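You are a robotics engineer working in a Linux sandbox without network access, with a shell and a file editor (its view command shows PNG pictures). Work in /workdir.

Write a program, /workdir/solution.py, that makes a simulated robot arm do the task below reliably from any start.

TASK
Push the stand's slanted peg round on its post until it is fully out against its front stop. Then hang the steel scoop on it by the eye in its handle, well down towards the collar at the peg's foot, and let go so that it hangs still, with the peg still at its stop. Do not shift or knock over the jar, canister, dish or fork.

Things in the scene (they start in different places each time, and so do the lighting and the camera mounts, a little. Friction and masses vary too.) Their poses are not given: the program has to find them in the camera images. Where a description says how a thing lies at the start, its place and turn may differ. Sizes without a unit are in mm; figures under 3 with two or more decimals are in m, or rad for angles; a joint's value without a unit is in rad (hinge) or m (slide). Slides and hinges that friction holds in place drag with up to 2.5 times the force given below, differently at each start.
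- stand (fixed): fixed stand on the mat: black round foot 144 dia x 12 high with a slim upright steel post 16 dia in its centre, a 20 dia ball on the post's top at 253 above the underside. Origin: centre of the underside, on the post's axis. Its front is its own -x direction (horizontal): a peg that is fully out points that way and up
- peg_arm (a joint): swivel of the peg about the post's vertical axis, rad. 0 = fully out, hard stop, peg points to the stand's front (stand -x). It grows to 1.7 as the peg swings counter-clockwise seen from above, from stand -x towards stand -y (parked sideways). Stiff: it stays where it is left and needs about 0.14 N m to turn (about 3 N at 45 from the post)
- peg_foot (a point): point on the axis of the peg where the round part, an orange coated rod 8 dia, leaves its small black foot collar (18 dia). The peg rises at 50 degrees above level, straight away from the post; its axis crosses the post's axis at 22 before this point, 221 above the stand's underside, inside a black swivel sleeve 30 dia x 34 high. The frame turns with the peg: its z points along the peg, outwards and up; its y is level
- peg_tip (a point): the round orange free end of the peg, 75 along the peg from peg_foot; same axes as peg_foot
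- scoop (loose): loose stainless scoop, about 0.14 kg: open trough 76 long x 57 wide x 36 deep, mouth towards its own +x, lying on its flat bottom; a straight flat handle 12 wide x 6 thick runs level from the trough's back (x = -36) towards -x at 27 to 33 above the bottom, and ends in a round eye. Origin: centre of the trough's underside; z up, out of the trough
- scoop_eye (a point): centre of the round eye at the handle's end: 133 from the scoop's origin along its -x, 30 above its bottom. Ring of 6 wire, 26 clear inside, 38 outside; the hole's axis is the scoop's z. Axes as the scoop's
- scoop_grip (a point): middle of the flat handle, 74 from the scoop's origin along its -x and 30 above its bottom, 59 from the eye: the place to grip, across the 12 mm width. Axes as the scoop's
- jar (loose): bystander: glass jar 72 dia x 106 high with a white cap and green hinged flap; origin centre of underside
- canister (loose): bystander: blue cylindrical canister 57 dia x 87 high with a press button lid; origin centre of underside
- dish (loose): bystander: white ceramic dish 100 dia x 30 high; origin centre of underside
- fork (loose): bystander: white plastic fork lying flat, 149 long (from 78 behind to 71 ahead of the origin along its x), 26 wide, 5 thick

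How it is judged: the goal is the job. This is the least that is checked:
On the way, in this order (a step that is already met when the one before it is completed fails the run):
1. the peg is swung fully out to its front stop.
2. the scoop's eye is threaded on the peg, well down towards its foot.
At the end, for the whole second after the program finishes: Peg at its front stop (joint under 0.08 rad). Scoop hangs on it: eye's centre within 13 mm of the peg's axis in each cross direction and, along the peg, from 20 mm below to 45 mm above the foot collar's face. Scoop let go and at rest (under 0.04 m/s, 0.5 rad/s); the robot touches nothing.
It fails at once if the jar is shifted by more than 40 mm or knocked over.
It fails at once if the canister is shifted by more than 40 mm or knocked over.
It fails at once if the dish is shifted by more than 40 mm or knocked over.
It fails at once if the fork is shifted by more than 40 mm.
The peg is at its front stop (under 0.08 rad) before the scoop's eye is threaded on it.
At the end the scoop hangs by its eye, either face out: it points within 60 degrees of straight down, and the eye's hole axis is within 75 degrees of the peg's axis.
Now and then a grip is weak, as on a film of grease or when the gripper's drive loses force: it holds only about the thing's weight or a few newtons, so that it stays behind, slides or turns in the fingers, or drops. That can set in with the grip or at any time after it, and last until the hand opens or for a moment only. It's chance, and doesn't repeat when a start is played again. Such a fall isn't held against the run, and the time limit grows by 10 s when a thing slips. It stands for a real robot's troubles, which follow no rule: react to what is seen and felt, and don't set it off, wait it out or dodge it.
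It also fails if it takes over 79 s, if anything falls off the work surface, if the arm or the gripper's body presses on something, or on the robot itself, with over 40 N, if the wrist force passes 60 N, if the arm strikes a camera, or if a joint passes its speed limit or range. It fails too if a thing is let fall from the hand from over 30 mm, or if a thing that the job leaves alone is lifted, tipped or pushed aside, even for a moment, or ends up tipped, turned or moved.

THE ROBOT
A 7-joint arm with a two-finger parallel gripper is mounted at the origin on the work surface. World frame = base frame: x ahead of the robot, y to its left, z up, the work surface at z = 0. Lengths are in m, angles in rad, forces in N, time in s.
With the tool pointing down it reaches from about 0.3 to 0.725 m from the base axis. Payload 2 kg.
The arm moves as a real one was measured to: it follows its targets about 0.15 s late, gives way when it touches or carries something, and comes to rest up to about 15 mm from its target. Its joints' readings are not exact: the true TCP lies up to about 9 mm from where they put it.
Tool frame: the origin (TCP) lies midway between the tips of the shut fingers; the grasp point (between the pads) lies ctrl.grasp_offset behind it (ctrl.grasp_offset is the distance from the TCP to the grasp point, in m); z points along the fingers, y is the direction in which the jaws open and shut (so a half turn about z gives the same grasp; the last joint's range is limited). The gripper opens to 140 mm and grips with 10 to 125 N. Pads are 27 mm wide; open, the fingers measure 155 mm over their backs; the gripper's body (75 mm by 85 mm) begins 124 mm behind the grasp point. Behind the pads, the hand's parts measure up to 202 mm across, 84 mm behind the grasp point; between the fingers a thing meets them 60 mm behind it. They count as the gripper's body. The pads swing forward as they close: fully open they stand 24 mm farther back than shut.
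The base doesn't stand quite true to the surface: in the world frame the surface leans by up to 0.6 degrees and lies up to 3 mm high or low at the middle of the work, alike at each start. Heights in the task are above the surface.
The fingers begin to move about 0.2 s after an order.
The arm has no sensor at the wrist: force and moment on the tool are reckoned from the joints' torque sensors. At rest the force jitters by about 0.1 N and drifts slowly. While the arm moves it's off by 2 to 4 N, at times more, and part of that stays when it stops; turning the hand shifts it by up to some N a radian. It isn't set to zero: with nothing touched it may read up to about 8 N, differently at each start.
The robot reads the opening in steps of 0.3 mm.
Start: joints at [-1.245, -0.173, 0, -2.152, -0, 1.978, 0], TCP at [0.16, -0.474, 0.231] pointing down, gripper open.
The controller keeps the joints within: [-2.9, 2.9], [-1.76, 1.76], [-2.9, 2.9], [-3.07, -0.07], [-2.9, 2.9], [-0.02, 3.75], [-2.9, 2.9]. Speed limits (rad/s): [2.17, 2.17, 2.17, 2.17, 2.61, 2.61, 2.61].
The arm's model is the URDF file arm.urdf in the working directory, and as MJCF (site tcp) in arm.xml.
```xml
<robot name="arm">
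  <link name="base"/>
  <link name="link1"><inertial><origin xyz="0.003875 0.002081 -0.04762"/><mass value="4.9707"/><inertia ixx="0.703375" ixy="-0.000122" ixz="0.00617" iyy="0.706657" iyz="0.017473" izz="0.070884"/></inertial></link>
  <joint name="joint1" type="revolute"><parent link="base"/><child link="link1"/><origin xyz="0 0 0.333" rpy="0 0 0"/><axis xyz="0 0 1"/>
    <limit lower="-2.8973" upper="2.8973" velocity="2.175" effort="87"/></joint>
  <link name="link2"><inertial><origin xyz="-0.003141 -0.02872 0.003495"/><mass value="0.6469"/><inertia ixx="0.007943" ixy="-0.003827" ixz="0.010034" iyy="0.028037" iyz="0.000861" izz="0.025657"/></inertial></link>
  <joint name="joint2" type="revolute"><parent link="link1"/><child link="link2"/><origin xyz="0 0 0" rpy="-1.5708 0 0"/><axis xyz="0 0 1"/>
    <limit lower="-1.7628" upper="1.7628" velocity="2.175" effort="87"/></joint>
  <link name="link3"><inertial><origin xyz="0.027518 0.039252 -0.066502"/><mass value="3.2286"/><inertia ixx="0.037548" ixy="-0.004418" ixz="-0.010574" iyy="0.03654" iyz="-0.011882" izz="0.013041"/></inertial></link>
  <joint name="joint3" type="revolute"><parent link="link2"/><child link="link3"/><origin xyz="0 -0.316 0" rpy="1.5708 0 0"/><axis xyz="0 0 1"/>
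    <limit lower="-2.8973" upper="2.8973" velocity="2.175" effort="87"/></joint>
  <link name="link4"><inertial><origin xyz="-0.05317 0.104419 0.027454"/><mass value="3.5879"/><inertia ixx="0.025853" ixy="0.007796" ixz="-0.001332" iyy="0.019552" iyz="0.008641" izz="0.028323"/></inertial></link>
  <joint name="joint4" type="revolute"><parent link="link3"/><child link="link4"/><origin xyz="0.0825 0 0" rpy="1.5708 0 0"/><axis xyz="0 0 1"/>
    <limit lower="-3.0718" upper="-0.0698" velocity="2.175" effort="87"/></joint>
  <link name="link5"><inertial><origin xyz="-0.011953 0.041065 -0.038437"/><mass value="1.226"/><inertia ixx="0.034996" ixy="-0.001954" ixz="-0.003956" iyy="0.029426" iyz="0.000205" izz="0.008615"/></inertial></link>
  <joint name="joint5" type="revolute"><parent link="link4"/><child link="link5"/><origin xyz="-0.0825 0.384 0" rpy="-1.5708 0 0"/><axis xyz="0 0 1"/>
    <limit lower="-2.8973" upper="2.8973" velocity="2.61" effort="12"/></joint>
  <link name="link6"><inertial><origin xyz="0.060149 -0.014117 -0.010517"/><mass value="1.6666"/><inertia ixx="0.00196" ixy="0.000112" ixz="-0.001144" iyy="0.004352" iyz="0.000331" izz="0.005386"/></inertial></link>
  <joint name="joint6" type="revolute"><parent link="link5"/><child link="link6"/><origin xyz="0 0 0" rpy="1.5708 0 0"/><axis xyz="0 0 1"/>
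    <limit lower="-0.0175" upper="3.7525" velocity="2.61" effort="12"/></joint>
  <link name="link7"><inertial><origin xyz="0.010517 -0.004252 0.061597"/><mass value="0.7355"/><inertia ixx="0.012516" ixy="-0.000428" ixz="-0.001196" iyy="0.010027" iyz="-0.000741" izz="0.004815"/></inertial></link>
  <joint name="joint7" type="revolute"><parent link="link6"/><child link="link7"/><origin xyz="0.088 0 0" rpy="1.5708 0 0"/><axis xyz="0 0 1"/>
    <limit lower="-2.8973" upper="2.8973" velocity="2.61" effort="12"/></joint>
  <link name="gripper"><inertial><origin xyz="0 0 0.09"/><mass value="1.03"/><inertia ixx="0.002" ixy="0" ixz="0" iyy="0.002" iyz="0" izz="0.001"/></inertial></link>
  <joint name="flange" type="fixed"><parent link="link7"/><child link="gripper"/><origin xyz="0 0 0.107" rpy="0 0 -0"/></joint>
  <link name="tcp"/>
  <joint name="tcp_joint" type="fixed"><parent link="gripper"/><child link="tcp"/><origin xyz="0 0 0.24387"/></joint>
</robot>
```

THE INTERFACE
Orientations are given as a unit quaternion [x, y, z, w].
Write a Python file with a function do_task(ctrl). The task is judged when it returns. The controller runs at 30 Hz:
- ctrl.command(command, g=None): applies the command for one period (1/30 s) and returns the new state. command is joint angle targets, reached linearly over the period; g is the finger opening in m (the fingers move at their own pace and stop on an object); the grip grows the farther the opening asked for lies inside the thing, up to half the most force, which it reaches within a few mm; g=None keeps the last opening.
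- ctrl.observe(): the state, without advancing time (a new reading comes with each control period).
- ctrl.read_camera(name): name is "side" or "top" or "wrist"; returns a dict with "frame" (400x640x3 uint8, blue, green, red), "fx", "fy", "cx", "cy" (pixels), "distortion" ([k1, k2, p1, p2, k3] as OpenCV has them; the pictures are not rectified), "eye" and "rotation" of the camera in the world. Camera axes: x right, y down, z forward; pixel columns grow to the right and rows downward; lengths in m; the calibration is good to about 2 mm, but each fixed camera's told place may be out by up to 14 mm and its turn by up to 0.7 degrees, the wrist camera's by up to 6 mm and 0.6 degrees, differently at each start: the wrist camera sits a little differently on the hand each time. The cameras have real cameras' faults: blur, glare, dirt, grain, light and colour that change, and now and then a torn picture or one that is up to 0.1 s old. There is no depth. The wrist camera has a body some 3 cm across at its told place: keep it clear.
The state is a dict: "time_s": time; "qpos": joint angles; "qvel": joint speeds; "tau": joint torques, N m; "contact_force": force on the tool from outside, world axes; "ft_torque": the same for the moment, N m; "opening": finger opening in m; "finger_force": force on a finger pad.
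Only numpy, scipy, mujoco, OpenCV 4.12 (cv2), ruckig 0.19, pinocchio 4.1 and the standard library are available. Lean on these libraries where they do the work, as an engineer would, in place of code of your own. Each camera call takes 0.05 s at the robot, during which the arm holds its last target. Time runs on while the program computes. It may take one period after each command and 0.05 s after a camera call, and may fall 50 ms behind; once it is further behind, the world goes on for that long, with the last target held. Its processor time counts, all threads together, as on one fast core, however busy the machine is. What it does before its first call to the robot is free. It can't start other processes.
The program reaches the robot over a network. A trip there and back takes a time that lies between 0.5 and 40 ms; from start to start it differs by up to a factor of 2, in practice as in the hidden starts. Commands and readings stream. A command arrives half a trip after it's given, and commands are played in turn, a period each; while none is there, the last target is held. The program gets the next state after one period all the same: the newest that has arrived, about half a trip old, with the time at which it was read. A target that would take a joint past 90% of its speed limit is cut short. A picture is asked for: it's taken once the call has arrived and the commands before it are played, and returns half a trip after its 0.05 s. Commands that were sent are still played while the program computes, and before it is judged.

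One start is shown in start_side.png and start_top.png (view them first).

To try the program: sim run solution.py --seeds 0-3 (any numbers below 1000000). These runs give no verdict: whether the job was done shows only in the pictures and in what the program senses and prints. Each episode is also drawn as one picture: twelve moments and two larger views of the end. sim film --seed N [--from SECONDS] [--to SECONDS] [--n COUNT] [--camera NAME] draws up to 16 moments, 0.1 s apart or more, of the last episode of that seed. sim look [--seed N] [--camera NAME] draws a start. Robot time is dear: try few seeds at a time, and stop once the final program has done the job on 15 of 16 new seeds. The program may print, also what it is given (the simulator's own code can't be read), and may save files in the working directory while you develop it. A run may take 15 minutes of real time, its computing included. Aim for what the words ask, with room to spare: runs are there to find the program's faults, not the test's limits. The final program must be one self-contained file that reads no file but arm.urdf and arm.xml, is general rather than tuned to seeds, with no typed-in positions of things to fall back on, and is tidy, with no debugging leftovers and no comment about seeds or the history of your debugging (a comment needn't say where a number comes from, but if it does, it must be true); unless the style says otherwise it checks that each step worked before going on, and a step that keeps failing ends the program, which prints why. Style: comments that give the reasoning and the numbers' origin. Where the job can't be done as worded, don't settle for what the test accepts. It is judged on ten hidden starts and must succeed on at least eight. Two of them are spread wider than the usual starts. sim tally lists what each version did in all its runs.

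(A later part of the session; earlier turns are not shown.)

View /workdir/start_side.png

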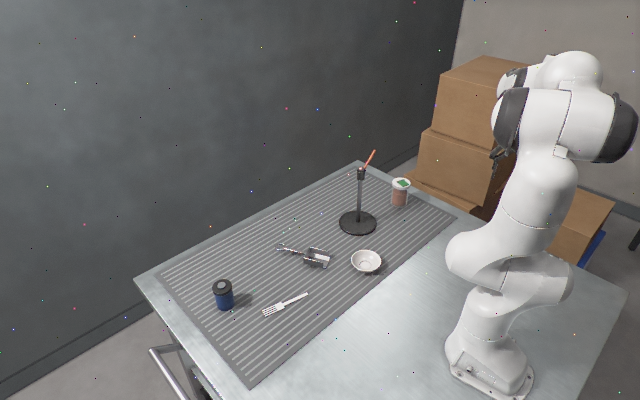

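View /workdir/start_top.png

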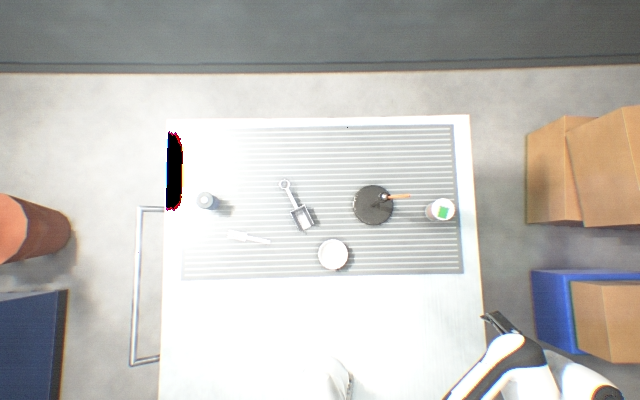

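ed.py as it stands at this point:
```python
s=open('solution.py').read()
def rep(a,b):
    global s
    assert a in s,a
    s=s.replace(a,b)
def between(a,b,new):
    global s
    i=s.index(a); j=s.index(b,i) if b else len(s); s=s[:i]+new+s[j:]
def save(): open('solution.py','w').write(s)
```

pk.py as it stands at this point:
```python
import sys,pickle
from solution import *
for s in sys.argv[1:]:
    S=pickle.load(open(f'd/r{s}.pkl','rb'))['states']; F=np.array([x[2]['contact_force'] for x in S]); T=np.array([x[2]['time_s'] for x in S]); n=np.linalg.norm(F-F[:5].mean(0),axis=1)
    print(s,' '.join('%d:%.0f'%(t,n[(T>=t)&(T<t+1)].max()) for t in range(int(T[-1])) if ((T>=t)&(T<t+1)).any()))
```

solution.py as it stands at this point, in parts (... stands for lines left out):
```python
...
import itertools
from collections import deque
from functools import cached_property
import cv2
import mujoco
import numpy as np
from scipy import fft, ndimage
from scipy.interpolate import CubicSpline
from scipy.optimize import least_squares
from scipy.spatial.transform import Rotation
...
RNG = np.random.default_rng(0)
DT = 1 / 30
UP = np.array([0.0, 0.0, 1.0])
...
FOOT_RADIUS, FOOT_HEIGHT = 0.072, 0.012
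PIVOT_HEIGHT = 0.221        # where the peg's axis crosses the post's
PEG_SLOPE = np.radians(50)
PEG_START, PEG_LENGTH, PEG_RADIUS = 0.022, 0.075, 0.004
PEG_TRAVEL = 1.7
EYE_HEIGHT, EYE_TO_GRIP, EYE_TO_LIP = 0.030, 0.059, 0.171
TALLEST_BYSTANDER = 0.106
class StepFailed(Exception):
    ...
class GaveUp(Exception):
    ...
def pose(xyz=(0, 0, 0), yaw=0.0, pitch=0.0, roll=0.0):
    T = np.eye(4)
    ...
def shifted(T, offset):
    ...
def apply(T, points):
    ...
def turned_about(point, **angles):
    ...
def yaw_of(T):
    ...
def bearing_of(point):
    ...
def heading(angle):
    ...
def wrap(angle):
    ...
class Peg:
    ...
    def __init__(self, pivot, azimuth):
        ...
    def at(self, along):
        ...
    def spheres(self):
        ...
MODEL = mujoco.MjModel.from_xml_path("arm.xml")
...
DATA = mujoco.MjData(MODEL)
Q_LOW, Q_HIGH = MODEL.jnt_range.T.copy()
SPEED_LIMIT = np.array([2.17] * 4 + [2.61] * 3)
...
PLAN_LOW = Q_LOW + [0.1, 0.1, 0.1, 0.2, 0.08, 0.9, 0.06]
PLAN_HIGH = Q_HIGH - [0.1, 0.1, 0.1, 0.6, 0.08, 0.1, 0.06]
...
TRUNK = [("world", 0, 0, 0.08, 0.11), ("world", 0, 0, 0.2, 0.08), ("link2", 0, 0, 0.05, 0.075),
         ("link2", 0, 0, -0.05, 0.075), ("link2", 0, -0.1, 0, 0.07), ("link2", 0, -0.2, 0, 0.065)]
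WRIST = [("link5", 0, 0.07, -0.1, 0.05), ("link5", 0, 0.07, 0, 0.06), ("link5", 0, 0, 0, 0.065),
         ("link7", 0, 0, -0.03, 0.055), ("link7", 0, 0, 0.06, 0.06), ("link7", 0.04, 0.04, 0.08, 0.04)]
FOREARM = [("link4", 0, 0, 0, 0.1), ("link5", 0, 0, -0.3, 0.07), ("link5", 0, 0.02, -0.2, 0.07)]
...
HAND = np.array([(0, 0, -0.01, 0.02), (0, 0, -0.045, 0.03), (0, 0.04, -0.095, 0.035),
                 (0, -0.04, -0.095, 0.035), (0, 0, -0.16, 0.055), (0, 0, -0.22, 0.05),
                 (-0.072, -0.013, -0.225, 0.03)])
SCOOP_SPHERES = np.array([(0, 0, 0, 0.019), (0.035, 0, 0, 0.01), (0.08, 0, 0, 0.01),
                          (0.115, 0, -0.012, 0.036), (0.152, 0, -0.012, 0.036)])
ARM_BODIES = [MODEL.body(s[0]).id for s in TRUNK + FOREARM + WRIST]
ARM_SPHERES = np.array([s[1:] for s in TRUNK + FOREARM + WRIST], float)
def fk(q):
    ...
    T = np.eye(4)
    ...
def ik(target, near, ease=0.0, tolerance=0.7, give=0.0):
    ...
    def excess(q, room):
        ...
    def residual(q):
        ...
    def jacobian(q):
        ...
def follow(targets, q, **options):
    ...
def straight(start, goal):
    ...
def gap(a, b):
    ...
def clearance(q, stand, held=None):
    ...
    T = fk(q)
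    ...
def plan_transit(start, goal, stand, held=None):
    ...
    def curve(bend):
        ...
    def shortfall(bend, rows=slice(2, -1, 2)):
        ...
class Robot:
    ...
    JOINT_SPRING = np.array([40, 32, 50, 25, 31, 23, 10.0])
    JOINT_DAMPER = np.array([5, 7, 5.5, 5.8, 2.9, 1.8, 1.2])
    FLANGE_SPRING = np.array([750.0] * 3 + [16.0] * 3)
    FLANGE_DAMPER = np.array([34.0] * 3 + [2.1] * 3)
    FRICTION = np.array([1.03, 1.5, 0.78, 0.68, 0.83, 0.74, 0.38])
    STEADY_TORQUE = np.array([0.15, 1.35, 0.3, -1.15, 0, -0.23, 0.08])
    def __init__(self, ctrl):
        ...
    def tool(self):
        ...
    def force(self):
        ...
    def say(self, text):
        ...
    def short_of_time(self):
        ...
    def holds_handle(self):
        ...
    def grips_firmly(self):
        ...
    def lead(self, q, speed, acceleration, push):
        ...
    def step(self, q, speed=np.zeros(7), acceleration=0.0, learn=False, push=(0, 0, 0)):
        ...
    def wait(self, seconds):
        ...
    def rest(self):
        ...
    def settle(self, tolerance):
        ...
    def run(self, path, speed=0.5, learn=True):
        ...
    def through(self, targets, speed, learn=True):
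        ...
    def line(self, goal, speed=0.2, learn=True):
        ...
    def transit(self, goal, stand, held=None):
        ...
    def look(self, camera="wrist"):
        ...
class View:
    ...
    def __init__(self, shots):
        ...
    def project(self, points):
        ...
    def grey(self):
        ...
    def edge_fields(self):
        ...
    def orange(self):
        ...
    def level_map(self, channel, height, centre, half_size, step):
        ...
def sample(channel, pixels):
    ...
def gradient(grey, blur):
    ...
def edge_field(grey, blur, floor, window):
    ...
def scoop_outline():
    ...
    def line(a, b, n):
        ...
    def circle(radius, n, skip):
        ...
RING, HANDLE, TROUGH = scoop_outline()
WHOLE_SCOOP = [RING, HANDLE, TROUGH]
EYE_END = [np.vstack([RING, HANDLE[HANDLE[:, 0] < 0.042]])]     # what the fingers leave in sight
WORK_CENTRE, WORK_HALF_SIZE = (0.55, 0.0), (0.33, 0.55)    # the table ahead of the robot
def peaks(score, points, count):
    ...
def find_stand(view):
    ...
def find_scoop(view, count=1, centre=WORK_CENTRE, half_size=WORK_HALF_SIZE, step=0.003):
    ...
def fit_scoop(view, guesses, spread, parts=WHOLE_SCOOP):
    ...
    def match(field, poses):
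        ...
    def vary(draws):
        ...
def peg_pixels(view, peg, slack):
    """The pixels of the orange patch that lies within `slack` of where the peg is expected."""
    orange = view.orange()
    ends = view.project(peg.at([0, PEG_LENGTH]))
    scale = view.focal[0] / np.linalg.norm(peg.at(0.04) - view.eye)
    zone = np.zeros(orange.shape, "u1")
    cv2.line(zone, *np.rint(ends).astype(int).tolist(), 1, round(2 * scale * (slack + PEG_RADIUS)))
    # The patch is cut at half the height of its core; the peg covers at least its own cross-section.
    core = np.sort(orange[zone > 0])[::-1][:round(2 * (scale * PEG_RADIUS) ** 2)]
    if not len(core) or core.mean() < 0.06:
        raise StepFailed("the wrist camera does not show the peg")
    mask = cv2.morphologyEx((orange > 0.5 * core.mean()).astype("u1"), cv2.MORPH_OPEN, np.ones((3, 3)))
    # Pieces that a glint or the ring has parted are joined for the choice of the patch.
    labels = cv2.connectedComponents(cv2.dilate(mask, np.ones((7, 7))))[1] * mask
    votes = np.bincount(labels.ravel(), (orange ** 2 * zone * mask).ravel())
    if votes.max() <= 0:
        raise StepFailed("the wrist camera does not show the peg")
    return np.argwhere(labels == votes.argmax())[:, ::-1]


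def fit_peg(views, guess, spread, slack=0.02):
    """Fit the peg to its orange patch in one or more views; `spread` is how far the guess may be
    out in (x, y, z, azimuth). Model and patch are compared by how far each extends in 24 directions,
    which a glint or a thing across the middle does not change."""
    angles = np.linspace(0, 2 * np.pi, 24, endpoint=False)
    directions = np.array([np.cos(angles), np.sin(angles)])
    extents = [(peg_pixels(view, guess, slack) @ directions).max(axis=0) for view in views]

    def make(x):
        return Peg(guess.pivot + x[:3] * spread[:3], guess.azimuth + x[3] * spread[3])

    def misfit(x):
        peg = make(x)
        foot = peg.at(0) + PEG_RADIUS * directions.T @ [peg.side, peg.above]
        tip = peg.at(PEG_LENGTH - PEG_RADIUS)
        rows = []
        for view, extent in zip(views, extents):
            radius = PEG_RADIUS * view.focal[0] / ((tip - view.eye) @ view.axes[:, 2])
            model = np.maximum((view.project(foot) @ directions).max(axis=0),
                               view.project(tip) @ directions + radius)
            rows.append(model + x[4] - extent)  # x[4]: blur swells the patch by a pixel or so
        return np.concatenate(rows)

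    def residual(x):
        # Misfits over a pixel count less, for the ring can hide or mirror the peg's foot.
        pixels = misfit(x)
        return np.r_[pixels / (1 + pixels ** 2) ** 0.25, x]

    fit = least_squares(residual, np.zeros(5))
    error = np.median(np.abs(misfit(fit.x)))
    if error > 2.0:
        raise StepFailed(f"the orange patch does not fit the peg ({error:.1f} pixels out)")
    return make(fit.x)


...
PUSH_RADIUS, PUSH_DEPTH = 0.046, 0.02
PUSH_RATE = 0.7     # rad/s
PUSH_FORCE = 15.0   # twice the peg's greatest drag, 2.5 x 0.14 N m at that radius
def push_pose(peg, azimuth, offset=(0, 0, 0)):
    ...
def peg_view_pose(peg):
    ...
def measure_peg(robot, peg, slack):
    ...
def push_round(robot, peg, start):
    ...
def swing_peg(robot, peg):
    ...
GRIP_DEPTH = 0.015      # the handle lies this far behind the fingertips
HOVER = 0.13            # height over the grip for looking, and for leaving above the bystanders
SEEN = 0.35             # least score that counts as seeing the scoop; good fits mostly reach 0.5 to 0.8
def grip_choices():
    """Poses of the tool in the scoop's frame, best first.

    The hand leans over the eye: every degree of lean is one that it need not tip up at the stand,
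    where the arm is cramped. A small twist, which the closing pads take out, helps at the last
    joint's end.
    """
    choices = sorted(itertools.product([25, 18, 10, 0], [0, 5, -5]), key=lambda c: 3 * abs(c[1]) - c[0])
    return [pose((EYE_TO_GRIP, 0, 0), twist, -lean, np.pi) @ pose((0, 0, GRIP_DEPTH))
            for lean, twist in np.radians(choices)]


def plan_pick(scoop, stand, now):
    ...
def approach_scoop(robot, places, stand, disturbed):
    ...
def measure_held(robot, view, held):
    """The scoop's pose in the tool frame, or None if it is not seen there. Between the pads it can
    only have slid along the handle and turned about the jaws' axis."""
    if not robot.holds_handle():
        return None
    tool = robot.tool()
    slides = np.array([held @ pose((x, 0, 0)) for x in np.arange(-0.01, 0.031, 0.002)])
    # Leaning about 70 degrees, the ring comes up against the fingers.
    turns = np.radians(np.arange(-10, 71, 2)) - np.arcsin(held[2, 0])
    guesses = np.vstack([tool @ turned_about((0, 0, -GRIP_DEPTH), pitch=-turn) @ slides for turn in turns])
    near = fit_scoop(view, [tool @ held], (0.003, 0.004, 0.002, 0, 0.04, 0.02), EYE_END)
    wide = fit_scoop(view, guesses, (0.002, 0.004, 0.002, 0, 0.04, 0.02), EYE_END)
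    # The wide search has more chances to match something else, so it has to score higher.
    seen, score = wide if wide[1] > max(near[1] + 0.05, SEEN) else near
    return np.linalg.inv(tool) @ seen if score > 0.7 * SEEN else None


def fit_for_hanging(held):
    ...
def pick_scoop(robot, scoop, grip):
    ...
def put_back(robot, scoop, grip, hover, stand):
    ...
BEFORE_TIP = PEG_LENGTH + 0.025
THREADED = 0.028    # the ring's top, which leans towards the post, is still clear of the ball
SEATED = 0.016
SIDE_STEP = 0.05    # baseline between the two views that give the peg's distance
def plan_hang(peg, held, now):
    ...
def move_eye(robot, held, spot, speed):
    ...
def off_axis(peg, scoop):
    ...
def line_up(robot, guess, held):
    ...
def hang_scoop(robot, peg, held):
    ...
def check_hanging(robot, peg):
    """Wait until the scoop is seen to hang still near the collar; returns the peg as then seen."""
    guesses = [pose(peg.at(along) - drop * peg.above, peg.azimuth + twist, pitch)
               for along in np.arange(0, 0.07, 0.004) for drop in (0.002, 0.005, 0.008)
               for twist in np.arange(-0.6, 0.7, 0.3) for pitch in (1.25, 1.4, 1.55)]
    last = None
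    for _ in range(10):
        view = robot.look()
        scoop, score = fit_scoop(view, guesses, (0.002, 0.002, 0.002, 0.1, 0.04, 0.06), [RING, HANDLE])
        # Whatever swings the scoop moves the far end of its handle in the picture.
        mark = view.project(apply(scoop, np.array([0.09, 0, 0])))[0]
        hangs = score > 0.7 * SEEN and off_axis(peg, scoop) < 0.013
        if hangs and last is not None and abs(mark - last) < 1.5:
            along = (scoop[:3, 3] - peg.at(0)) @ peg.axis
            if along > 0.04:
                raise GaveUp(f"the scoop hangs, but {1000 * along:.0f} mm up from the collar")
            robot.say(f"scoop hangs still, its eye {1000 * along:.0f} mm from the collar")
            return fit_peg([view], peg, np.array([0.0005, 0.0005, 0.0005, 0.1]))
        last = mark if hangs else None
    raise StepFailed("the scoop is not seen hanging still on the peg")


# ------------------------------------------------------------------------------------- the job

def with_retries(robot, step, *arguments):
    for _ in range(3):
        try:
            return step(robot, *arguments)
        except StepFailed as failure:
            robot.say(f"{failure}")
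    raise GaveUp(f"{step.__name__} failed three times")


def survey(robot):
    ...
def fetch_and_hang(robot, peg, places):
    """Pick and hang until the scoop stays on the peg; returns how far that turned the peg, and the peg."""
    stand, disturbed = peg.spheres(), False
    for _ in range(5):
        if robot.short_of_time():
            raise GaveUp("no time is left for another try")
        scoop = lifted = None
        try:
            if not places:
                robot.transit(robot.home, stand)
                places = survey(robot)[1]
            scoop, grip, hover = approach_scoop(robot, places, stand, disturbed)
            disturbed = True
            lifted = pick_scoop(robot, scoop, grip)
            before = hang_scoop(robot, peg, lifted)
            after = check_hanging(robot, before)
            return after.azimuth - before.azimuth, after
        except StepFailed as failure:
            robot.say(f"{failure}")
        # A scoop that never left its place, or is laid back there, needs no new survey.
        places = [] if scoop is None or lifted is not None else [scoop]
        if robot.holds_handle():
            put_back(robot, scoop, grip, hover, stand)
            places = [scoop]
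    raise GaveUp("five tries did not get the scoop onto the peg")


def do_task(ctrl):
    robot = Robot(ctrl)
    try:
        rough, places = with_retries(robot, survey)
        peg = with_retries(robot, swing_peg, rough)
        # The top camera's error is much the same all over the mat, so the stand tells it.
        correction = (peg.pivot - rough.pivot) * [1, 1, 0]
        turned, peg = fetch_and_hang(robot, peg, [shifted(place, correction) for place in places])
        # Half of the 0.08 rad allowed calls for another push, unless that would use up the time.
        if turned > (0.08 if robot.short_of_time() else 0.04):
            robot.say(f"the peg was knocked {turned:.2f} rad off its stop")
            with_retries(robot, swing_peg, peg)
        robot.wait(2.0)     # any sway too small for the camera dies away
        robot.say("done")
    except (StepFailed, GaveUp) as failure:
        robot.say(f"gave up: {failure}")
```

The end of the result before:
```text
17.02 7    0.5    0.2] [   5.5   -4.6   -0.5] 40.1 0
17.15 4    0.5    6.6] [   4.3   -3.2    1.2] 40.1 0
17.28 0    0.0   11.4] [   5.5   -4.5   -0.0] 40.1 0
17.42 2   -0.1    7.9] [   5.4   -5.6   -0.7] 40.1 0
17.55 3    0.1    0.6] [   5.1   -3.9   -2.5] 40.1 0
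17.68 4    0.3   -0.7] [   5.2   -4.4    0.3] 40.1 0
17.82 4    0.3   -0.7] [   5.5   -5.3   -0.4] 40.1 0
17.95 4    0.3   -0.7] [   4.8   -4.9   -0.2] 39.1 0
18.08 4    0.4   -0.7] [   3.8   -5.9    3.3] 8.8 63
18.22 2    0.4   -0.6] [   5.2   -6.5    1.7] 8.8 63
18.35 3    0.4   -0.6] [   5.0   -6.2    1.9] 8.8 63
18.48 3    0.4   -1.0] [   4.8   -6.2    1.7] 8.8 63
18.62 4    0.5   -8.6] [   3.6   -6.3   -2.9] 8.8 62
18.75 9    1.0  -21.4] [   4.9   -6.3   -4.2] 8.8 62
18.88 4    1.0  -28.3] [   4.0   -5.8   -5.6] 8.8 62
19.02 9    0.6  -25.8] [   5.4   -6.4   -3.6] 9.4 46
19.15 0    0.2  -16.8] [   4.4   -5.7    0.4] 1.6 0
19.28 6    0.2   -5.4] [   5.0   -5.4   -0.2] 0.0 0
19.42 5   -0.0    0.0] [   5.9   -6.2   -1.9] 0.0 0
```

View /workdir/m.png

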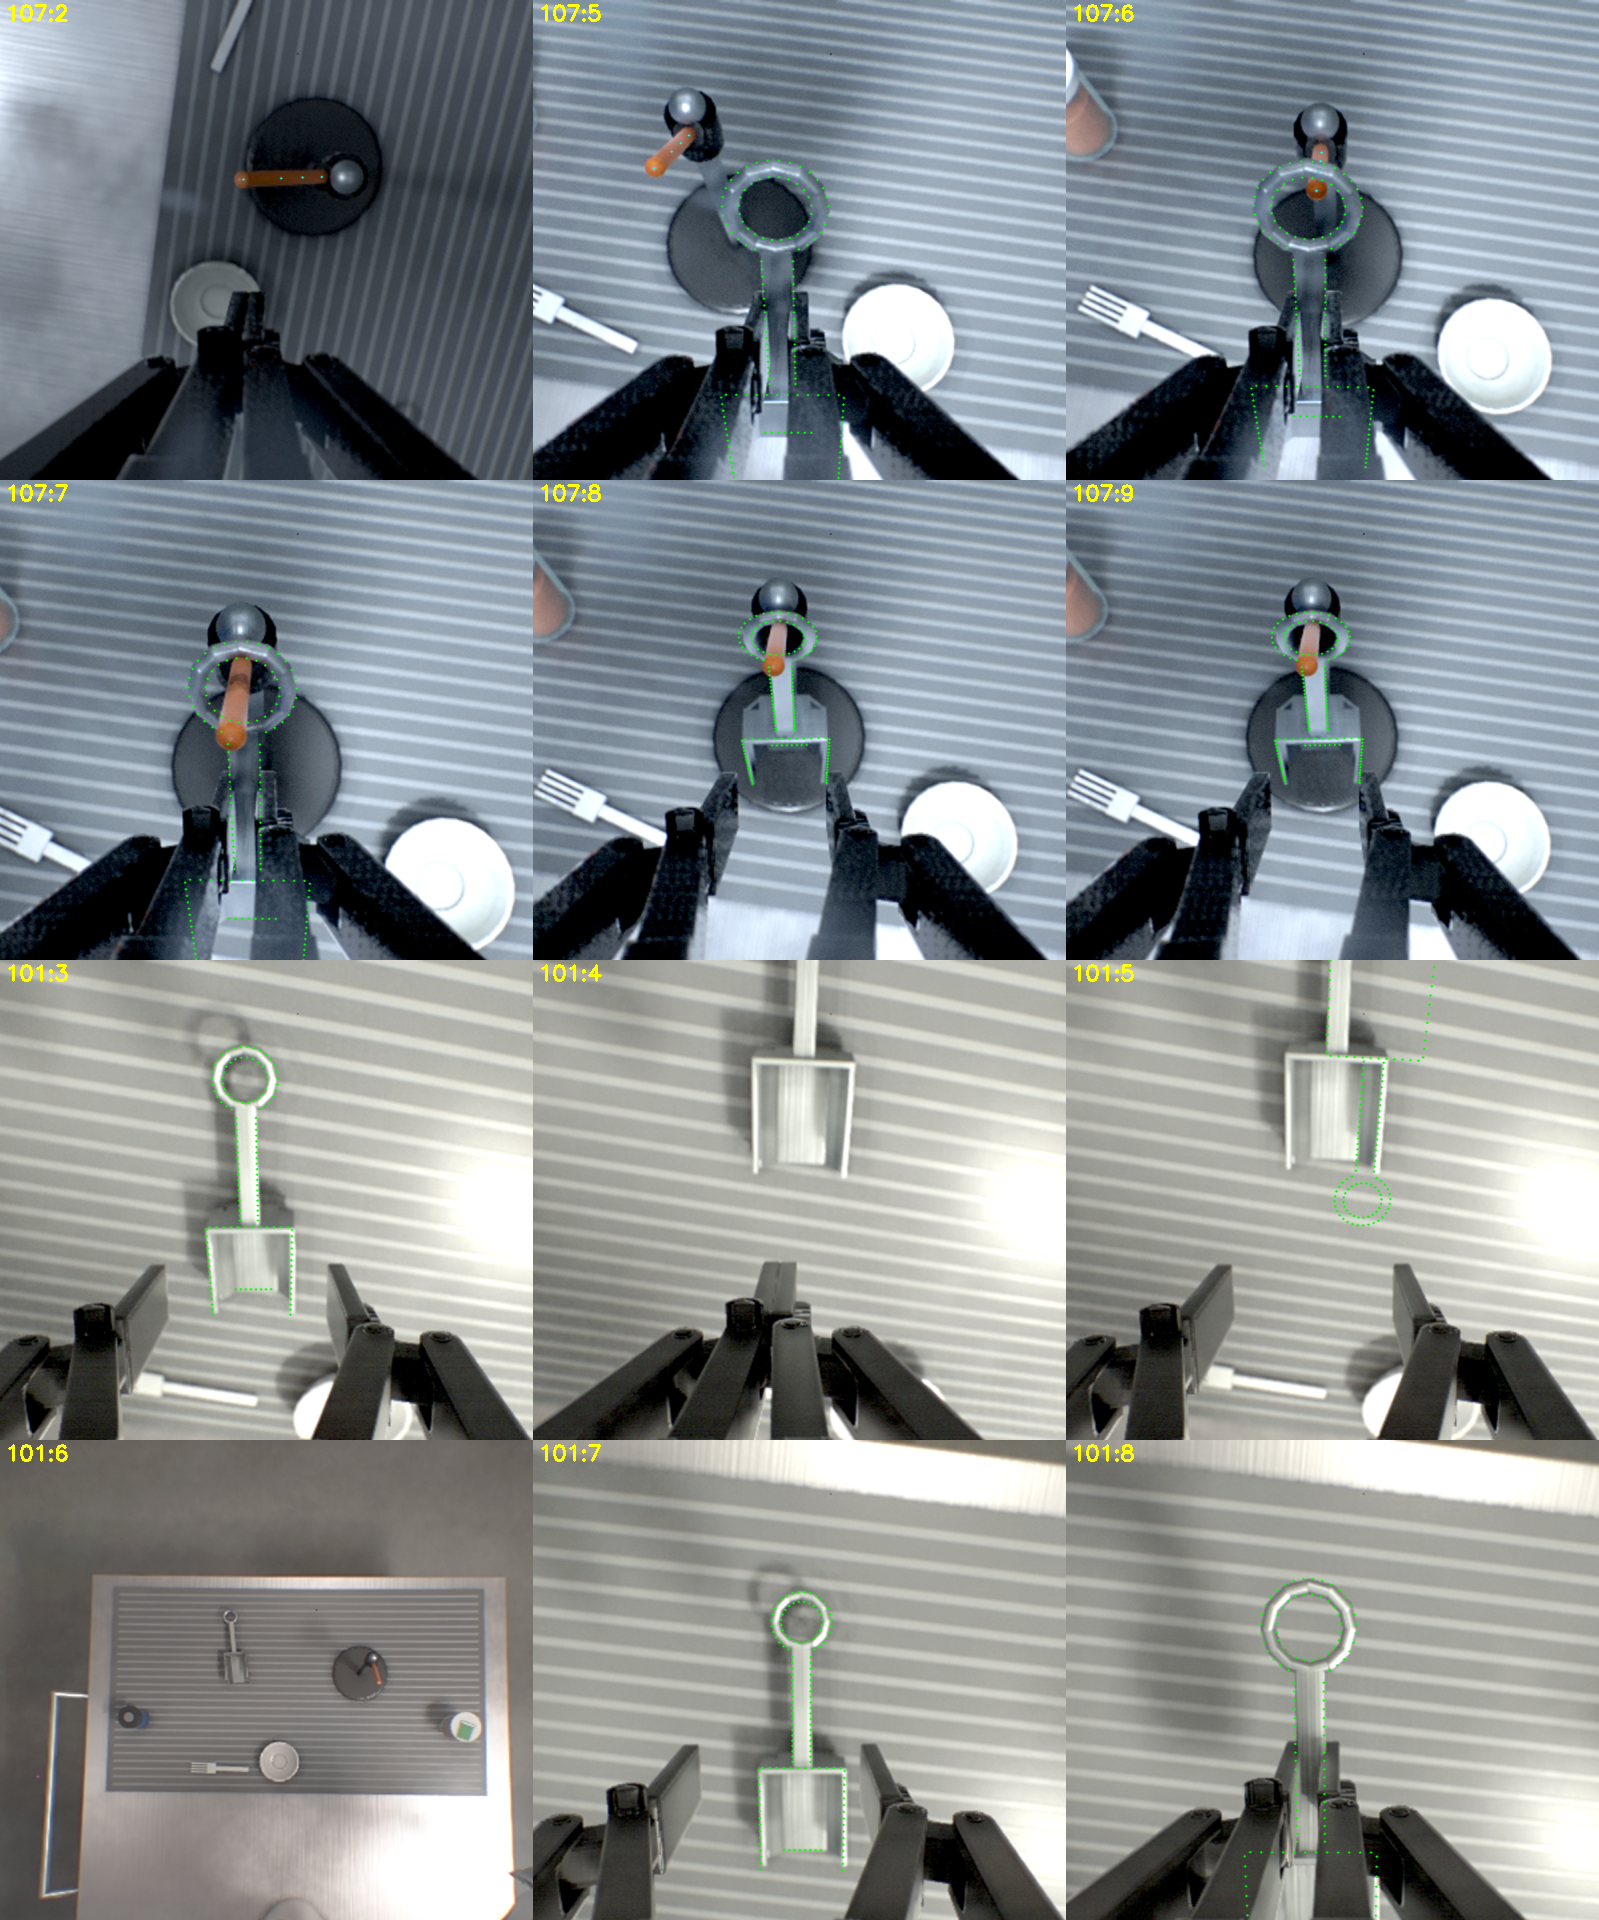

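```bash
cd /workdir; python3 - <<'E'
from ed import *
rep('''    # The patch is cut at half the height of its core; the peg covers at least its own cross-section.
''','''    # The patch is cut well below its core (as many pixels as the rod's cross-section covers at
    # least), because a sheen can bleach part of the rod.
''')
rep('orange > 0.5 * core.mean()','orange > CUT * core.mean()')
rep('DT = 1','CUT=0.5\nERR=[]\nDT = 1')
rep('    if error > 2.0:','    ERR.append(error)\n    if error > 2.0:')
save()
E
cat > v2.py <<'E'
import pickle,glob,solution
from solution import *
np.set_printoptions(precision=2,suppress=True,linewidth=220)
J=[]
for s in (3,9,16,21,7,11,4,13,14,100,101,102,103,104,105,106,107):
    L=pickle.load(open(f'd/r{s}.pkl','rb')); F=[f for f in L['fits'] if f[0]=='peg']
    if s==107: F.append(('peg',[9],F[-1][3],F[-1][3],(np.array([.0005]*3+[.1]),),{}))
    J+=[(s,f,[View(L['views'][n][0]) for n in f[1]]) for f in F]
for cut in (.5,.4,.33,.25):
    solution.CUT=cut; ERR.clear(); D=[];A=[]
    for s,f,V in J:
        try:
            p=fit_peg(V,Peg(*f[2]),*f[4]); o=Peg(*f[3]); D.append(np.linalg.norm(np.cross(p.at(.075)-o.pivot,o.axis))*1000)
            if f[4][0][0]<.001 and s>=100: A.append(p.azimuth-f[2][1])
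        except StepFailed as e: print(s,e)
    print(cut,np.percentile(ERR,[50,90,97,100]),np.percentile(D,[50,90,100]),np.array(A)*100)
E
python3 v2.py
```

```text
107 the orange patch does not fit the peg (2.4 pixels out)
0.5 [0.3  0.83 1.21 2.36] [0.   0.32 2.83] [ 1.72  1.43  0.09  1.47  0.53 -0.32 -0.03]
107 the orange patch does not fit the peg (2.4 pixels out)
0.4 [0.32 0.72 1.12 2.39] [0.22 0.56 2.36] [ 1.55  1.25  0.06  1.32  0.71 -0.14 -0.1 ]
0.33 [0.32 0.83 1.1  1.37] [0.3  1.33 2.87] [ 1.85  1.27  0.24  1.32  0.63 -0.14  0.33 -0.66]
0.25 [0.41 0.9  1.03 1.58] [0.47 1.67 3.59] [ 1.43  1.18  0.14  1.09  0.99  0.18  0.34 -0.04]
```

```bash
cd /workdir; python3 - <<'E'
from ed import *
rep('CUT=0.5\nERR=[]\n',''); rep('    ERR.append(error)\n',''); rep('orange > CUT * core.mean()','orange > core.mean() / 3')
rep('''    # The patch is cut well below its core (as many pixels as the rod's cross-section covers at
    # least), because a sheen can bleach part of the rod.''','''    # The core is the most orange pixels, fewer than the rod covers even end-on. The patch is cut
    # at only a third of their level, because a sheen can bleach part of the rod.''')
rep('''still near the collar; returns the peg as then seen."""''','''still near the collar."""''')
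rep('''            return fit_peg([view], peg, np.array([0.0005, 0.0005, 0.0005, 0.1]))
''','''            return
''')
rep('''robot.say(f"scoop hangs still, its eye {1000 * along:.0f} mm from the collar")''','''robot.say(f"scoop hangs still, its eye {round(1000 * along)} mm from the collar")''')
rep('''# ------------------------------------------------------------------------------------- the job
''','''def peg_stayed(robot, peg):
    """Whether the peg is seen within half the allowed 0.08 rad of where it was before threading."""
    try:
        now = fit_peg([robot.look()], peg, np.array([0.0005, 0.0005, 0.0005, 0.1]))
    except StepFailed:
        return False
    return now.azimuth - peg.azimuth < 0.04


# ------------------------------------------------------------------------------------- the job
''')
rep('returns how far that turned the peg, and the peg."""','returns the peg as seen before threading."""')
between('            before = hang_scoop','        except StepFailed as failure:\n            robot.say(f"{failure}")\n        # A scoop','''            seen = hang_scoop(robot, peg, lifted)
            check_hanging(robot, seen)
            return seen
''')
between('        turned, peg = fetch','        robot.wait(2.0)','''        peg = fetch_and_hang(robot, peg, [shifted(place, correction) for place in places])
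        if not peg_stayed(robot, peg):
            if robot.short_of_time():
                raise GaveUp("the peg may be off its stop, and no time is left to push it again")
            robot.say("the peg may be off its stop")
            with_retries(robot, swing_peg, peg)
''')
rep('''where the arm is cramped. A small twist, which the closing pads take out, helps at the last
    joint's end.''','''where the arm is cramped. Leaning the other way reaches a scoop that has fallen far out. A small
    twist, which the closing pads take out, helps at the last joint's end.''')
rep('''    choices = sorted(itertools.product([25, 18, 10, 0], [0, 5, -5]), key=lambda c: 3 * abs(c[1]) - c[0])''','''    choices = sorted(itertools.product([25, 18, 10, 0, -8, -16], [0, 5, -5]),
                     key=lambda c: 3 * abs(c[1]) - c[0])''')
rep('np.arange(-10, 71, 2)','np.arange(-20, 71, 2)')
save()
E
python3 - <<'E'
from solution import *
P=Peg((.6,-.2,.225),np.pi)
for r in (.74,.77,.8,.83,.86):
    S=pose((r,.05,.03),np.pi+.1)@pose((-.059,0,0)); p=plan_pick(S,P.spheres(),np.zeros(7))
    if p is None: print(r,None); continue
    try: q=plan_hang(P,np.linalg.inv(p[0]),p[1]); print(r,round(np.degrees(np.arcsin(p[0][0,2]))),round(np.degrees(np.arcsin(-(fk(q)@np.linalg.inv(p[0]))[2,0]))),round(clearance(q,P.spheres())[1],3))
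    except StepFailed as e: print(r,e)
E
sed -n 345,715p solution.py; awk 'length>112' solution.py; python3 -m pyflakes solution.py 2>/dev/null
```

```text
0.74 0 65 0.254
0.77 0 65 0.254
0.8 -8 60 0.252
0.83 -8 60 0.252
0.86 -16 65 0.237
        points = CubicSpline(np.linspace(0, 1, n + 1), path)(t ** 3 * (10 - 15 * t + 6 * t ** 2))
        speeds = np.gradient(points, DT, axis=0)
        accelerations = np.gradient(speeds, DT, axis=0)
        for point in zip(points[1:], speeds[1:], accelerations[1:]):
            self.step(*point, learn)

    def through(self, targets, speed, learn=True):
        """Move the tool through a row of nearby poses. A move may use more of the joints' room
        than a plan, so that small corrections to a plan stay possible."""
        path = follow(targets, self.q, tolerance=2.0, give=0.025)
        if path is None:
            raise StepFailed("a move is out of the arm's reach")
        self.run(path, speed, learn)

    def line(self, goal, speed=0.2, learn=True):
        self.through(straight(fk(self.q), goal), speed, learn)

    def transit(self, goal, stand, held=None):
        self.run(plan_transit(self.q, goal, stand, held))

    def look(self, camera="wrist"):
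        self.rest()
        return View([self.ctrl.read_camera(camera) for _ in range(3)])


# -------------------------------------------------------------------------------------- vision

class View:
    """A camera's picture and calibration. The median of three frames drops a torn one."""

    def __init__(self, shots):
        a, b, c = (shot["frame"] for shot in shots)
        self.image = np.maximum(np.minimum(a, b), np.minimum(np.maximum(a, b), c)).astype("f4")
        shot = shots[-1]
        self.eye = np.array(shot["eye"])
        self.axes = Rotation.from_quat(shot["rotation"]).as_matrix()
        self.focal = np.array([shot["fx"], shot["fy"]])
        self.centre = np.array([shot["cx"], shot["cy"]])
        self.distortion = shot["distortion"]

    def project(self, points):
        """OpenCV's lens model, written out because cv2.projectPoints is too slow for the searches."""
        local = (points - self.eye) @ self.axes
        depth = np.maximum(local[..., 2], 1e-3)
        x, y = local[..., 0] / depth, local[..., 1] / depth
        k1, k2, p1, p2, k3 = self.distortion
        r2 = np.minimum(x * x + y * y, 1.2)
        gain = 1 + r2 * (k1 + r2 * (k2 + r2 * k3))
        return np.stack([x * gain + 2 * p1 * x * y + p2 * (r2 + 2 * x * x),
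                         y * gain + p1 * (r2 + 2 * y * y) + 2 * p2 * x * y], -1) * self.focal + self.centre

    def grey(self):
        """Log brightness, in which edges look the same whatever the exposure."""
        grey = cv2.cvtColor(self.image, cv2.COLOR_BGR2GRAY)
        return np.log(grey + 0.15 * np.median(grey[::4, ::4]) + 2)

    @cached_property
    def edge_fields(self):
        """Edge directions at a coarse and at a fine scale."""
        grey = self.grey()
        return [edge_field(grey, blur, 10.0, 81) for blur in (1.6, 0.9)]

    def orange(self):
        """How much redder than green and blue each pixel is, as a share of its brightness."""
        b, g, r = cv2.split(cv2.GaussianBlur(self.image, (0, 0), 0.7))
        total = r + g + b
        orange = (r - 0.5 * (g + b)) / (total + 0.3 * np.median(total[::4, ::4]) + 5)
        return orange - np.median(orange[::4, ::4])

    def level_map(self, channel, height, centre, half_size, step):
        """A channel resampled on a level plane (x along the columns), and the plane's points."""
        x, y = np.meshgrid(*(c + np.arange(-h, h, step) for c, h in zip(centre, half_size)))
        points = np.dstack([x, y, np.full_like(x, height)])
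        pixels = self.project(points).astype("f4")
        return cv2.remap(channel, pixels, None, cv2.INTER_LINEAR, borderMode=cv2.BORDER_REPLICATE), points


def sample(channel, pixels):
    return ndimage.map_coordinates(channel, [pixels[..., 1], pixels[..., 0]], order=1)


def gradient(grey, blur):
    smooth = cv2.GaussianBlur(grey, (0, 0), blur)
    return cv2.Scharr(smooth, -1, 1, 0) + 1j * cv2.Scharr(smooth, -1, 0, 1)


def edge_field(grey, blur, floor, window):
    """Edge directions as complex numbers of twice the angle, of size 0 to about 1.

    Doubling drops the sign of the contrast, which on shiny steel changes with the light. Edges with
    less than `floor` times the picture's median power count for little. The mat's stripes lend
    every place the same direction; taking off the mean over `window` pixels cancels that.
    """
    g = gradient(grey, blur)
    power = np.abs(g) ** 2
    field = g * g / (power + floor * np.median(power[::3, ::3]) + 1e-6)
    return field - ndimage.uniform_filter(field, window)


def scoop_outline():
    """Points on the edges of the scoop's ring, handle and trough, as rows of position and tangent."""
    def line(a, b, n):
        a, b = np.array(a) / 1000, np.array(b) / 1000
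        return np.c_[np.linspace(a, b, n), np.tile((b - a) / np.linalg.norm(b - a), (n, 1))]

    def circle(radius, n, skip):
        a = np.linspace(skip, 2 * np.pi - skip, n)
        return np.c_[radius * np.cos(a), radius * np.sin(a), 0 * a, -np.sin(a), np.cos(a), 0 * a]

    ring = [circle(0.019, 28, 0.45), circle(0.013, 24, 0.13)]
    handle = [line((22, y, 1), (92, y, 1), 20) for y in (-6, 6)]
    trough = [line((97, y, 5), (169, y, 5), 16) for y in (-28.5, 28.5)]
    trough += [line((95, -26, 5), (95, 26, 5), 12), line((171, -14, -29), (171, 14, -29), 8)]
    return [np.vstack(part) for part in (ring, handle, trough)]


RING, HANDLE, TROUGH = scoop_outline()
WHOLE_SCOOP = [RING, HANDLE, TROUGH]
EYE_END = [np.vstack([RING, HANDLE[HANDLE[:, 0] < 0.042]])]     # what the fingers leave in sight
WORK_CENTRE, WORK_HALF_SIZE = (0.55, 0.0), (0.33, 0.55)    # the table ahead of the robot


def peaks(score, points, count):
    """Indices of the highest places of a level map, 40 mm or more apart."""
    score, found = score.copy(), []
    for _ in range(count):
        found.append(np.unravel_index(score.argmax(), score.shape))
        score[np.linalg.norm(points - points[found[-1]], axis=2) < 0.04] = -np.inf
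    return found


def find_stand(view):
    """The peg, roughly, from the top camera: a disc of the foot's size with an orange streak
    leaving its post. The black foot can glare white, so either contrast will do."""
    step = 0.004
    grey, points = view.level_map(view.grey(), FOOT_HEIGHT, WORK_CENTRE, WORK_HALF_SIZE, step)
    g = gradient(grey, 0.8)
    g /= np.abs(g) + 2 * np.median(np.abs(g)) + 1e-6
    y, x = np.mgrid[-20:21, -20:21] * step
    rim = np.exp(-0.5 * ((np.hypot(x, y) - FOOT_RADIUS) / 0.003) ** 2)
    rim /= rim.sum() * FOOT_RADIUS
    disc = np.abs(cv2.filter2D(g.real.copy(), -1, rim * x) + cv2.filter2D(g.imag.copy(), -1, rim * y))
    orange = cv2.GaussianBlur(view.orange(), (0, 0), 1.0)
    pegs = [Peg((0, 0, PIVOT_HEIGHT), a) for a in np.radians(np.arange(0, 360, 3))]
    rods = np.array([peg.at(np.linspace(0.01, 0.07, 9)) for peg in pegs])
    rated = []
    for peak in peaks(disc, points, 6):
        centre = points[peak] * [1, 1, 0]
        streak = np.sqrt(sample(orange, view.project(centre + rods)).clip(0)).mean(axis=1)
        rated.append((disc[peak] ** 2 * streak.max(), centre, pegs[streak.argmax()]))
    rating, centre, peg = max(rated, key=lambda r: r[0])
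    if rating < 0.03:   # the stand rates 0.07 or more, other things 0.02 or less
        raise StepFailed("the top camera does not show the stand")
    return Peg(centre + peg.pivot, peg.azimuth)


def find_scoop(view, count=1, centre=WORK_CENTRE, half_size=WORK_HALF_SIZE, step=0.003):
    """The poses, best first, at which the outline of a scoop that lies level matches the picture."""
    outline = np.vstack(WHOLE_SCOOP)
    grey, points = view.level_map(view.grey(), EYE_HEIGHT, centre, half_size, step)
    field = edge_field(grey, 0.6, 3.0, round(0.06 / step))
    shape = [fft.next_fast_len(n + round(0.18 / step)) for n in field.shape]
    spectrum = fft.fft2(field.astype("c8"), shape)
    best, best_yaw = np.full(grey.shape, -np.inf, "f4"), np.zeros(grey.shape)
    for yaw in np.radians(np.arange(0, 360, 3)):
        spot = (outline[:, 0] + 1j * outline[:, 1]) * np.exp(1j * yaw) / step
        normal = (outline[:, 3] + 1j * outline[:, 4]) * 1j * np.exp(1j * yaw)
        template = np.zeros(shape, "c8")
        np.add.at(template, (np.rint(spot.imag).astype(int), np.rint(spot.real).astype(int)), normal ** 2)
        score = fft.ifft2(spectrum * fft.fft2(template).conj()).real[:len(grey), :grey.shape[1]]
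        best_yaw[score > best] = yaw
        best = np.maximum(best, score)
    # The fork's head can pass for the ring, but it is bright where the eye has its hole.
    detail = grey - ndimage.uniform_filter(grey, round(0.07 / step))
    contrast = np.sqrt(ndimage.uniform_filter(detail ** 2, round(0.07 / step)).clip(1e-6))
    solid = ndimage.uniform_filter(detail, round(0.015 / step)) / contrast
    best = best / len(outline) - 0.1 * (solid - 0.3).clip(0, 2)
    return [pose(points[peak], best_yaw[peak]) for peak in peaks(best, points, count)]


def fit_scoop(view, guesses, spread, parts=WHOLE_SCOOP):
    """Refine the best of some guesses of the scoop's pose by the cross-entropy method.

    `spread` is how far that guess may be out along and round the scoop's axes, turning about the
    grip point. Returns the pose and a score from 0 to 1, which is high only if every part matches.
    """
    outline, spread = np.vstack(parts), np.array(spread)
    coarse, fine = view.edge_fields

    def match(field, poses):
        turns, places = poses[:, :3, :3].transpose(0, 2, 1), poses[:, None, :3, 3]
        a, b = (view.project(p @ turns + places)
                for p in (outline[:, :3], outline[:, :3] + 0.001 * outline[:, 3:]))
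        normal = (b - a) @ [1j, -1]
        return (sample(field, a) * (normal.conj() / np.abs(normal)) ** 2).real

    def vary(draws):
        moves = np.tile(np.eye(4), (len(draws), 1, 1))
        moves[:, :3, :3] = Rotation.from_rotvec(draws[:, 3:] * spread[3:]).as_matrix()
        moves[:, :3, 3] = draws[:, :3] * spread[:3]
        return guess @ pose((EYE_TO_GRIP, 0, 0)) @ moves @ pose((-EYE_TO_GRIP, 0, 0))

    guess = guesses[match(coarse, np.array(guesses)).mean(axis=1).argmax()]
    mean, cov = np.zeros(6), np.eye(6)
    for field, count in [(coarse, 500)] * 3 + [(fine, 150)] * 5:
        draws = RNG.multivariate_normal(mean, cov, count)
        merit = match(field, vary(draws)).mean(axis=1) - 0.005 * (draws ** 2).sum(axis=1)
        elite = draws[np.argsort(merit)[-15:]]
        mean, cov = elite[-8:].mean(axis=0), 0.8 * np.cov(elite.T) + 0.2 * cov
    result = vary(mean[None])
    by_part = np.split(match(fine, result)[0], np.cumsum([len(p) for p in parts])[:-1])
    return result[0], np.prod([max(p.mean(), 0) for p in by_part]) ** (1 / len(parts))


def peg_pixels(view, peg, slack):
    """The pixels of the orange patch that lies within `slack` of where the peg is expected."""
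    orange = view.orange()
    ends = view.project(peg.at([0, PEG_LENGTH]))
    scale = view.focal[0] / np.linalg.norm(peg.at(0.04) - view.eye)
    zone = np.zeros(orange.shape, "u1")
    cv2.line(zone, *np.rint(ends).astype(int).tolist(), 1, round(2 * scale * (slack + PEG_RADIUS)))
    # The core is the most orange pixels, fewer than the rod covers even end-on. The patch is cut
    # at only a third of their level, because a sheen can bleach part of the rod.
    core = np.sort(orange[zone > 0])[::-1][:round(2 * (scale * PEG_RADIUS) ** 2)]
    if not len(core) or core.mean() < 0.06:
        raise StepFailed("the wrist camera does not show the peg")
    mask = cv2.morphologyEx((orange > core.mean() / 3).astype("u1"), cv2.MORPH_OPEN, np.ones((3, 3)))
    # Pieces that a glint or the ring has parted are joined for the choice of the patch.
    labels = cv2.connectedComponents(cv2.dilate(mask, np.ones((7, 7))))[1] * mask
    votes = np.bincount(labels.ravel(), (orange ** 2 * zone * mask).ravel())
    if votes.max() <= 0:
        raise StepFailed("the wrist camera does not show the peg")
    return np.argwhere(labels == votes.argmax())[:, ::-1]


def fit_peg(views, guess, spread, slack=0.02):
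    """Fit the peg to its orange patch in one or more views; `spread` is how far the guess may be
    out in (x, y, z, azimuth). Model and patch are compared by how far each extends in 24 directions,
    which a glint or a thing across the middle does not change."""
    angles = np.linspace(0, 2 * np.pi, 24, endpoint=False)
    directions = np.array([np.cos(angles), np.sin(angles)])
    extents = [(peg_pixels(view, guess, slack) @ directions).max(axis=0) for view in views]

    def make(x):
        return Peg(guess.pivot + x[:3] * spread[:3], guess.azimuth + x[3] * spread[3])

    def misfit(x):
        peg = make(x)
        foot = peg.at(0) + PEG_RADIUS * directions.T @ [peg.side, peg.above]
        tip = peg.at(PEG_LENGTH - PEG_RADIUS)
        rows = []
        for view, extent in zip(views, extents):
            radius = PEG_RADIUS * view.focal[0] / ((tip - view.eye) @ view.axes[:, 2])
            model = np.maximum((view.project(foot) @ directions).max(axis=0),
                               view.project(tip) @ directions + radius)
            rows.append(model + x[4] - extent)  # x[4]: blur swells the patch by a pixel or so
        return np.concatenate(rows)

    def residual(x):
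        # Misfits over a pixel count less, for the ring can hide or mirror the peg's foot.
        pixels = misfit(x)
        return np.r_[pixels / (1 + pixels ** 2) ** 0.25, x]

    fit = least_squares(residual, np.zeros(5))
    error = np.median(np.abs(misfit(fit.x)))
    if error > 2.0:
        raise StepFailed(f"the orange patch does not fit the peg ({error:.1f} pixels out)")
    return make(fit.x)


# ------------------------------------------------------------------------------------- the peg

# The fingertips push at this distance from the post, between the collar (21 mm) and the tip (62 mm),
# and reach this far below the peg's axis there.
PUSH_RADIUS, PUSH_DEPTH = 0.046, 0.02
PUSH_RATE = 0.7     # rad/s
PUSH_FORCE = 15.0   # twice the peg's greatest drag, 2.5 x 0.14 N m at that radius


def push_pose(peg, azimuth, offset=(0, 0, 0)):
    """The shut fingers upright at a compass angle from the post, the camera leading clockwise.

    The hand turns with the peg until the last joint nears its end. For a far stand it leans towards
    the robot, which keeps the wrist within reach.
    """
    bearing = bearing_of(peg.pivot)
    spot = peg.pivot + PUSH_RADIUS * (heading(azimuth) + np.tan(PEG_SLOPE) * UP)
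    last_joint = min(wrap(bearing - azimuth - np.pi / 2 - 1.0) + 1.0, 2.5)
    lean = np.interp(np.linalg.norm(peg.pivot[:2]), [0.55, 0.72, 0.8], [0, 0.33, 0.6])
    return (pose(spot, bearing, -lean) @ pose(yaw=-last_joint, roll=np.pi)
            @ pose(np.add(offset, (0, 0, PUSH_DEPTH))))


def peg_view_pose(peg):
    """The camera, which is 72 mm ahead of the fingers, over the peg; the fingertips 45 mm above its tip."""
    return push_pose(peg, peg.azimuth, (0.06, 0.01, -0.085))


def measure_peg(robot, peg, slack):
    return fit_peg([robot.look()], peg, np.array([slack, slack, 0.002, 0.3]), slack)


def push_round(robot, peg, start):
    """Push clockwise from the angle `start` until the fingers stall; returns the angle they reach.

    The plan stays just ahead of the fingers, and what they lag by becomes a force along the tangent.
    A plan that ran on round the arc would pull the soft arm in towards the post.
    """
    sweep = np.linspace(0, wrap(start - peg.azimuth) + PEG_TRAVEL + 0.2, 20)
    path = follow([push_pose(peg, start - a) for a in sweep[1:]], robot.q)
    if path is None:
        raise StepFailed("the peg's arc is out of reach")
    arc = CubicSpline(sweep, path)
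    unloaded = robot.force()
    wanted = done = 0.0
    stall = deque(maxlen=10)    # (angle, force felt) while the push is at full strength
    for _ in range(round(8 / DT)):
        tangent = heading(start - done - np.pi / 2)
        wanted = min(wanted + PUSH_RATE * DT, done + 0.7)
        ahead = min(wanted, done + 0.2, sweep[-1])
        push = min(2.1 * (wanted - ahead), 1.0) * PUSH_FORCE
        robot.step(arc(ahead), PUSH_RATE * arc(ahead, 1), push=push * tangent)
        finger = apply(robot.tool(), np.array([0, 0, -PUSH_DEPTH])) - peg.pivot
        done += wrap(start - done - bearing_of(finger))
        if push == PUSH_FORCE:
            stall.append((done, (unloaded - robot.force()) @ tangent))
        stalled = len(stall) == stall.maxlen and done - stall[0][0] < 0.025
        if stalled or done > sweep[-1] - 0.1:
            break
    robot.run(arc(np.linspace(ahead, max(done - 0.3, 0), 5)), 0.1, learn=False)
    # The force reading can be 4 N out while moving, and drifts as the hand turns.
    if not stalled or np.mean(stall, axis=0)[1] < 0.5 * PUSH_FORCE:
        robot.line(shifted(fk(robot.q), 0.07 * UP))
        raise StepFailed("the peg's stop was not felt")
    return start - done


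def swing_peg(robot, peg):
    """Push the peg to its stop, and return it as it is then seen."""
    robot.opening = 0.0
    view_pose = peg_view_pose(peg)
    bearing = bearing_of(peg.pivot)
    q = ik(view_pose, np.array([bearing, 0, 0, -1.6, 0, 1.7, wrap(bearing - yaw_of(view_pose))]), 5)
    if q is None:
        raise StepFailed("the stand is out of reach")
    robot.transit(q, peg.spheres())
    peg = measure_peg(robot, peg, 0.04)

    # 0.85 rad is 35 mm beside the peg: half a pad's width, the rod, and 17 mm for errors.
    start = peg.azimuth + 0.85
    robot.line(push_pose(peg, start, (0.015, 0, -0.03)))
    robot.line(push_pose(peg, start), 0.1)
    robot.rest()
    reached = push_round(robot, peg, start)

    # What stalled the fingers must be the peg: it has to lie 0.3 rad (half a pad) ahead of them.
    expected = Peg(peg.pivot, reached - 0.3)
    robot.line(peg_view_pose(expected))
    seen = measure_peg(robot, expected, 0.025)
    if abs(wrap(seen.azimuth - expected.azimuth)) > 0.35:
        raise StepFailed("the fingers stalled on something other than the peg")
    robot.say(f"peg swung {wrap(peg.azimuth - seen.azimuth):.2f} rad to its stop")
    return seen


# ------------------------------------------------------------------------ picking up the scoop

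GRIP_DEPTH = 0.015      # the handle lies this far behind the fingertips
HOVER = 0.13            # height over the grip for looking, and for leaving above the bystanders
SEEN = 0.35             # least score that counts as seeing the scoop; good fits mostly reach 0.5 to 0.8
```

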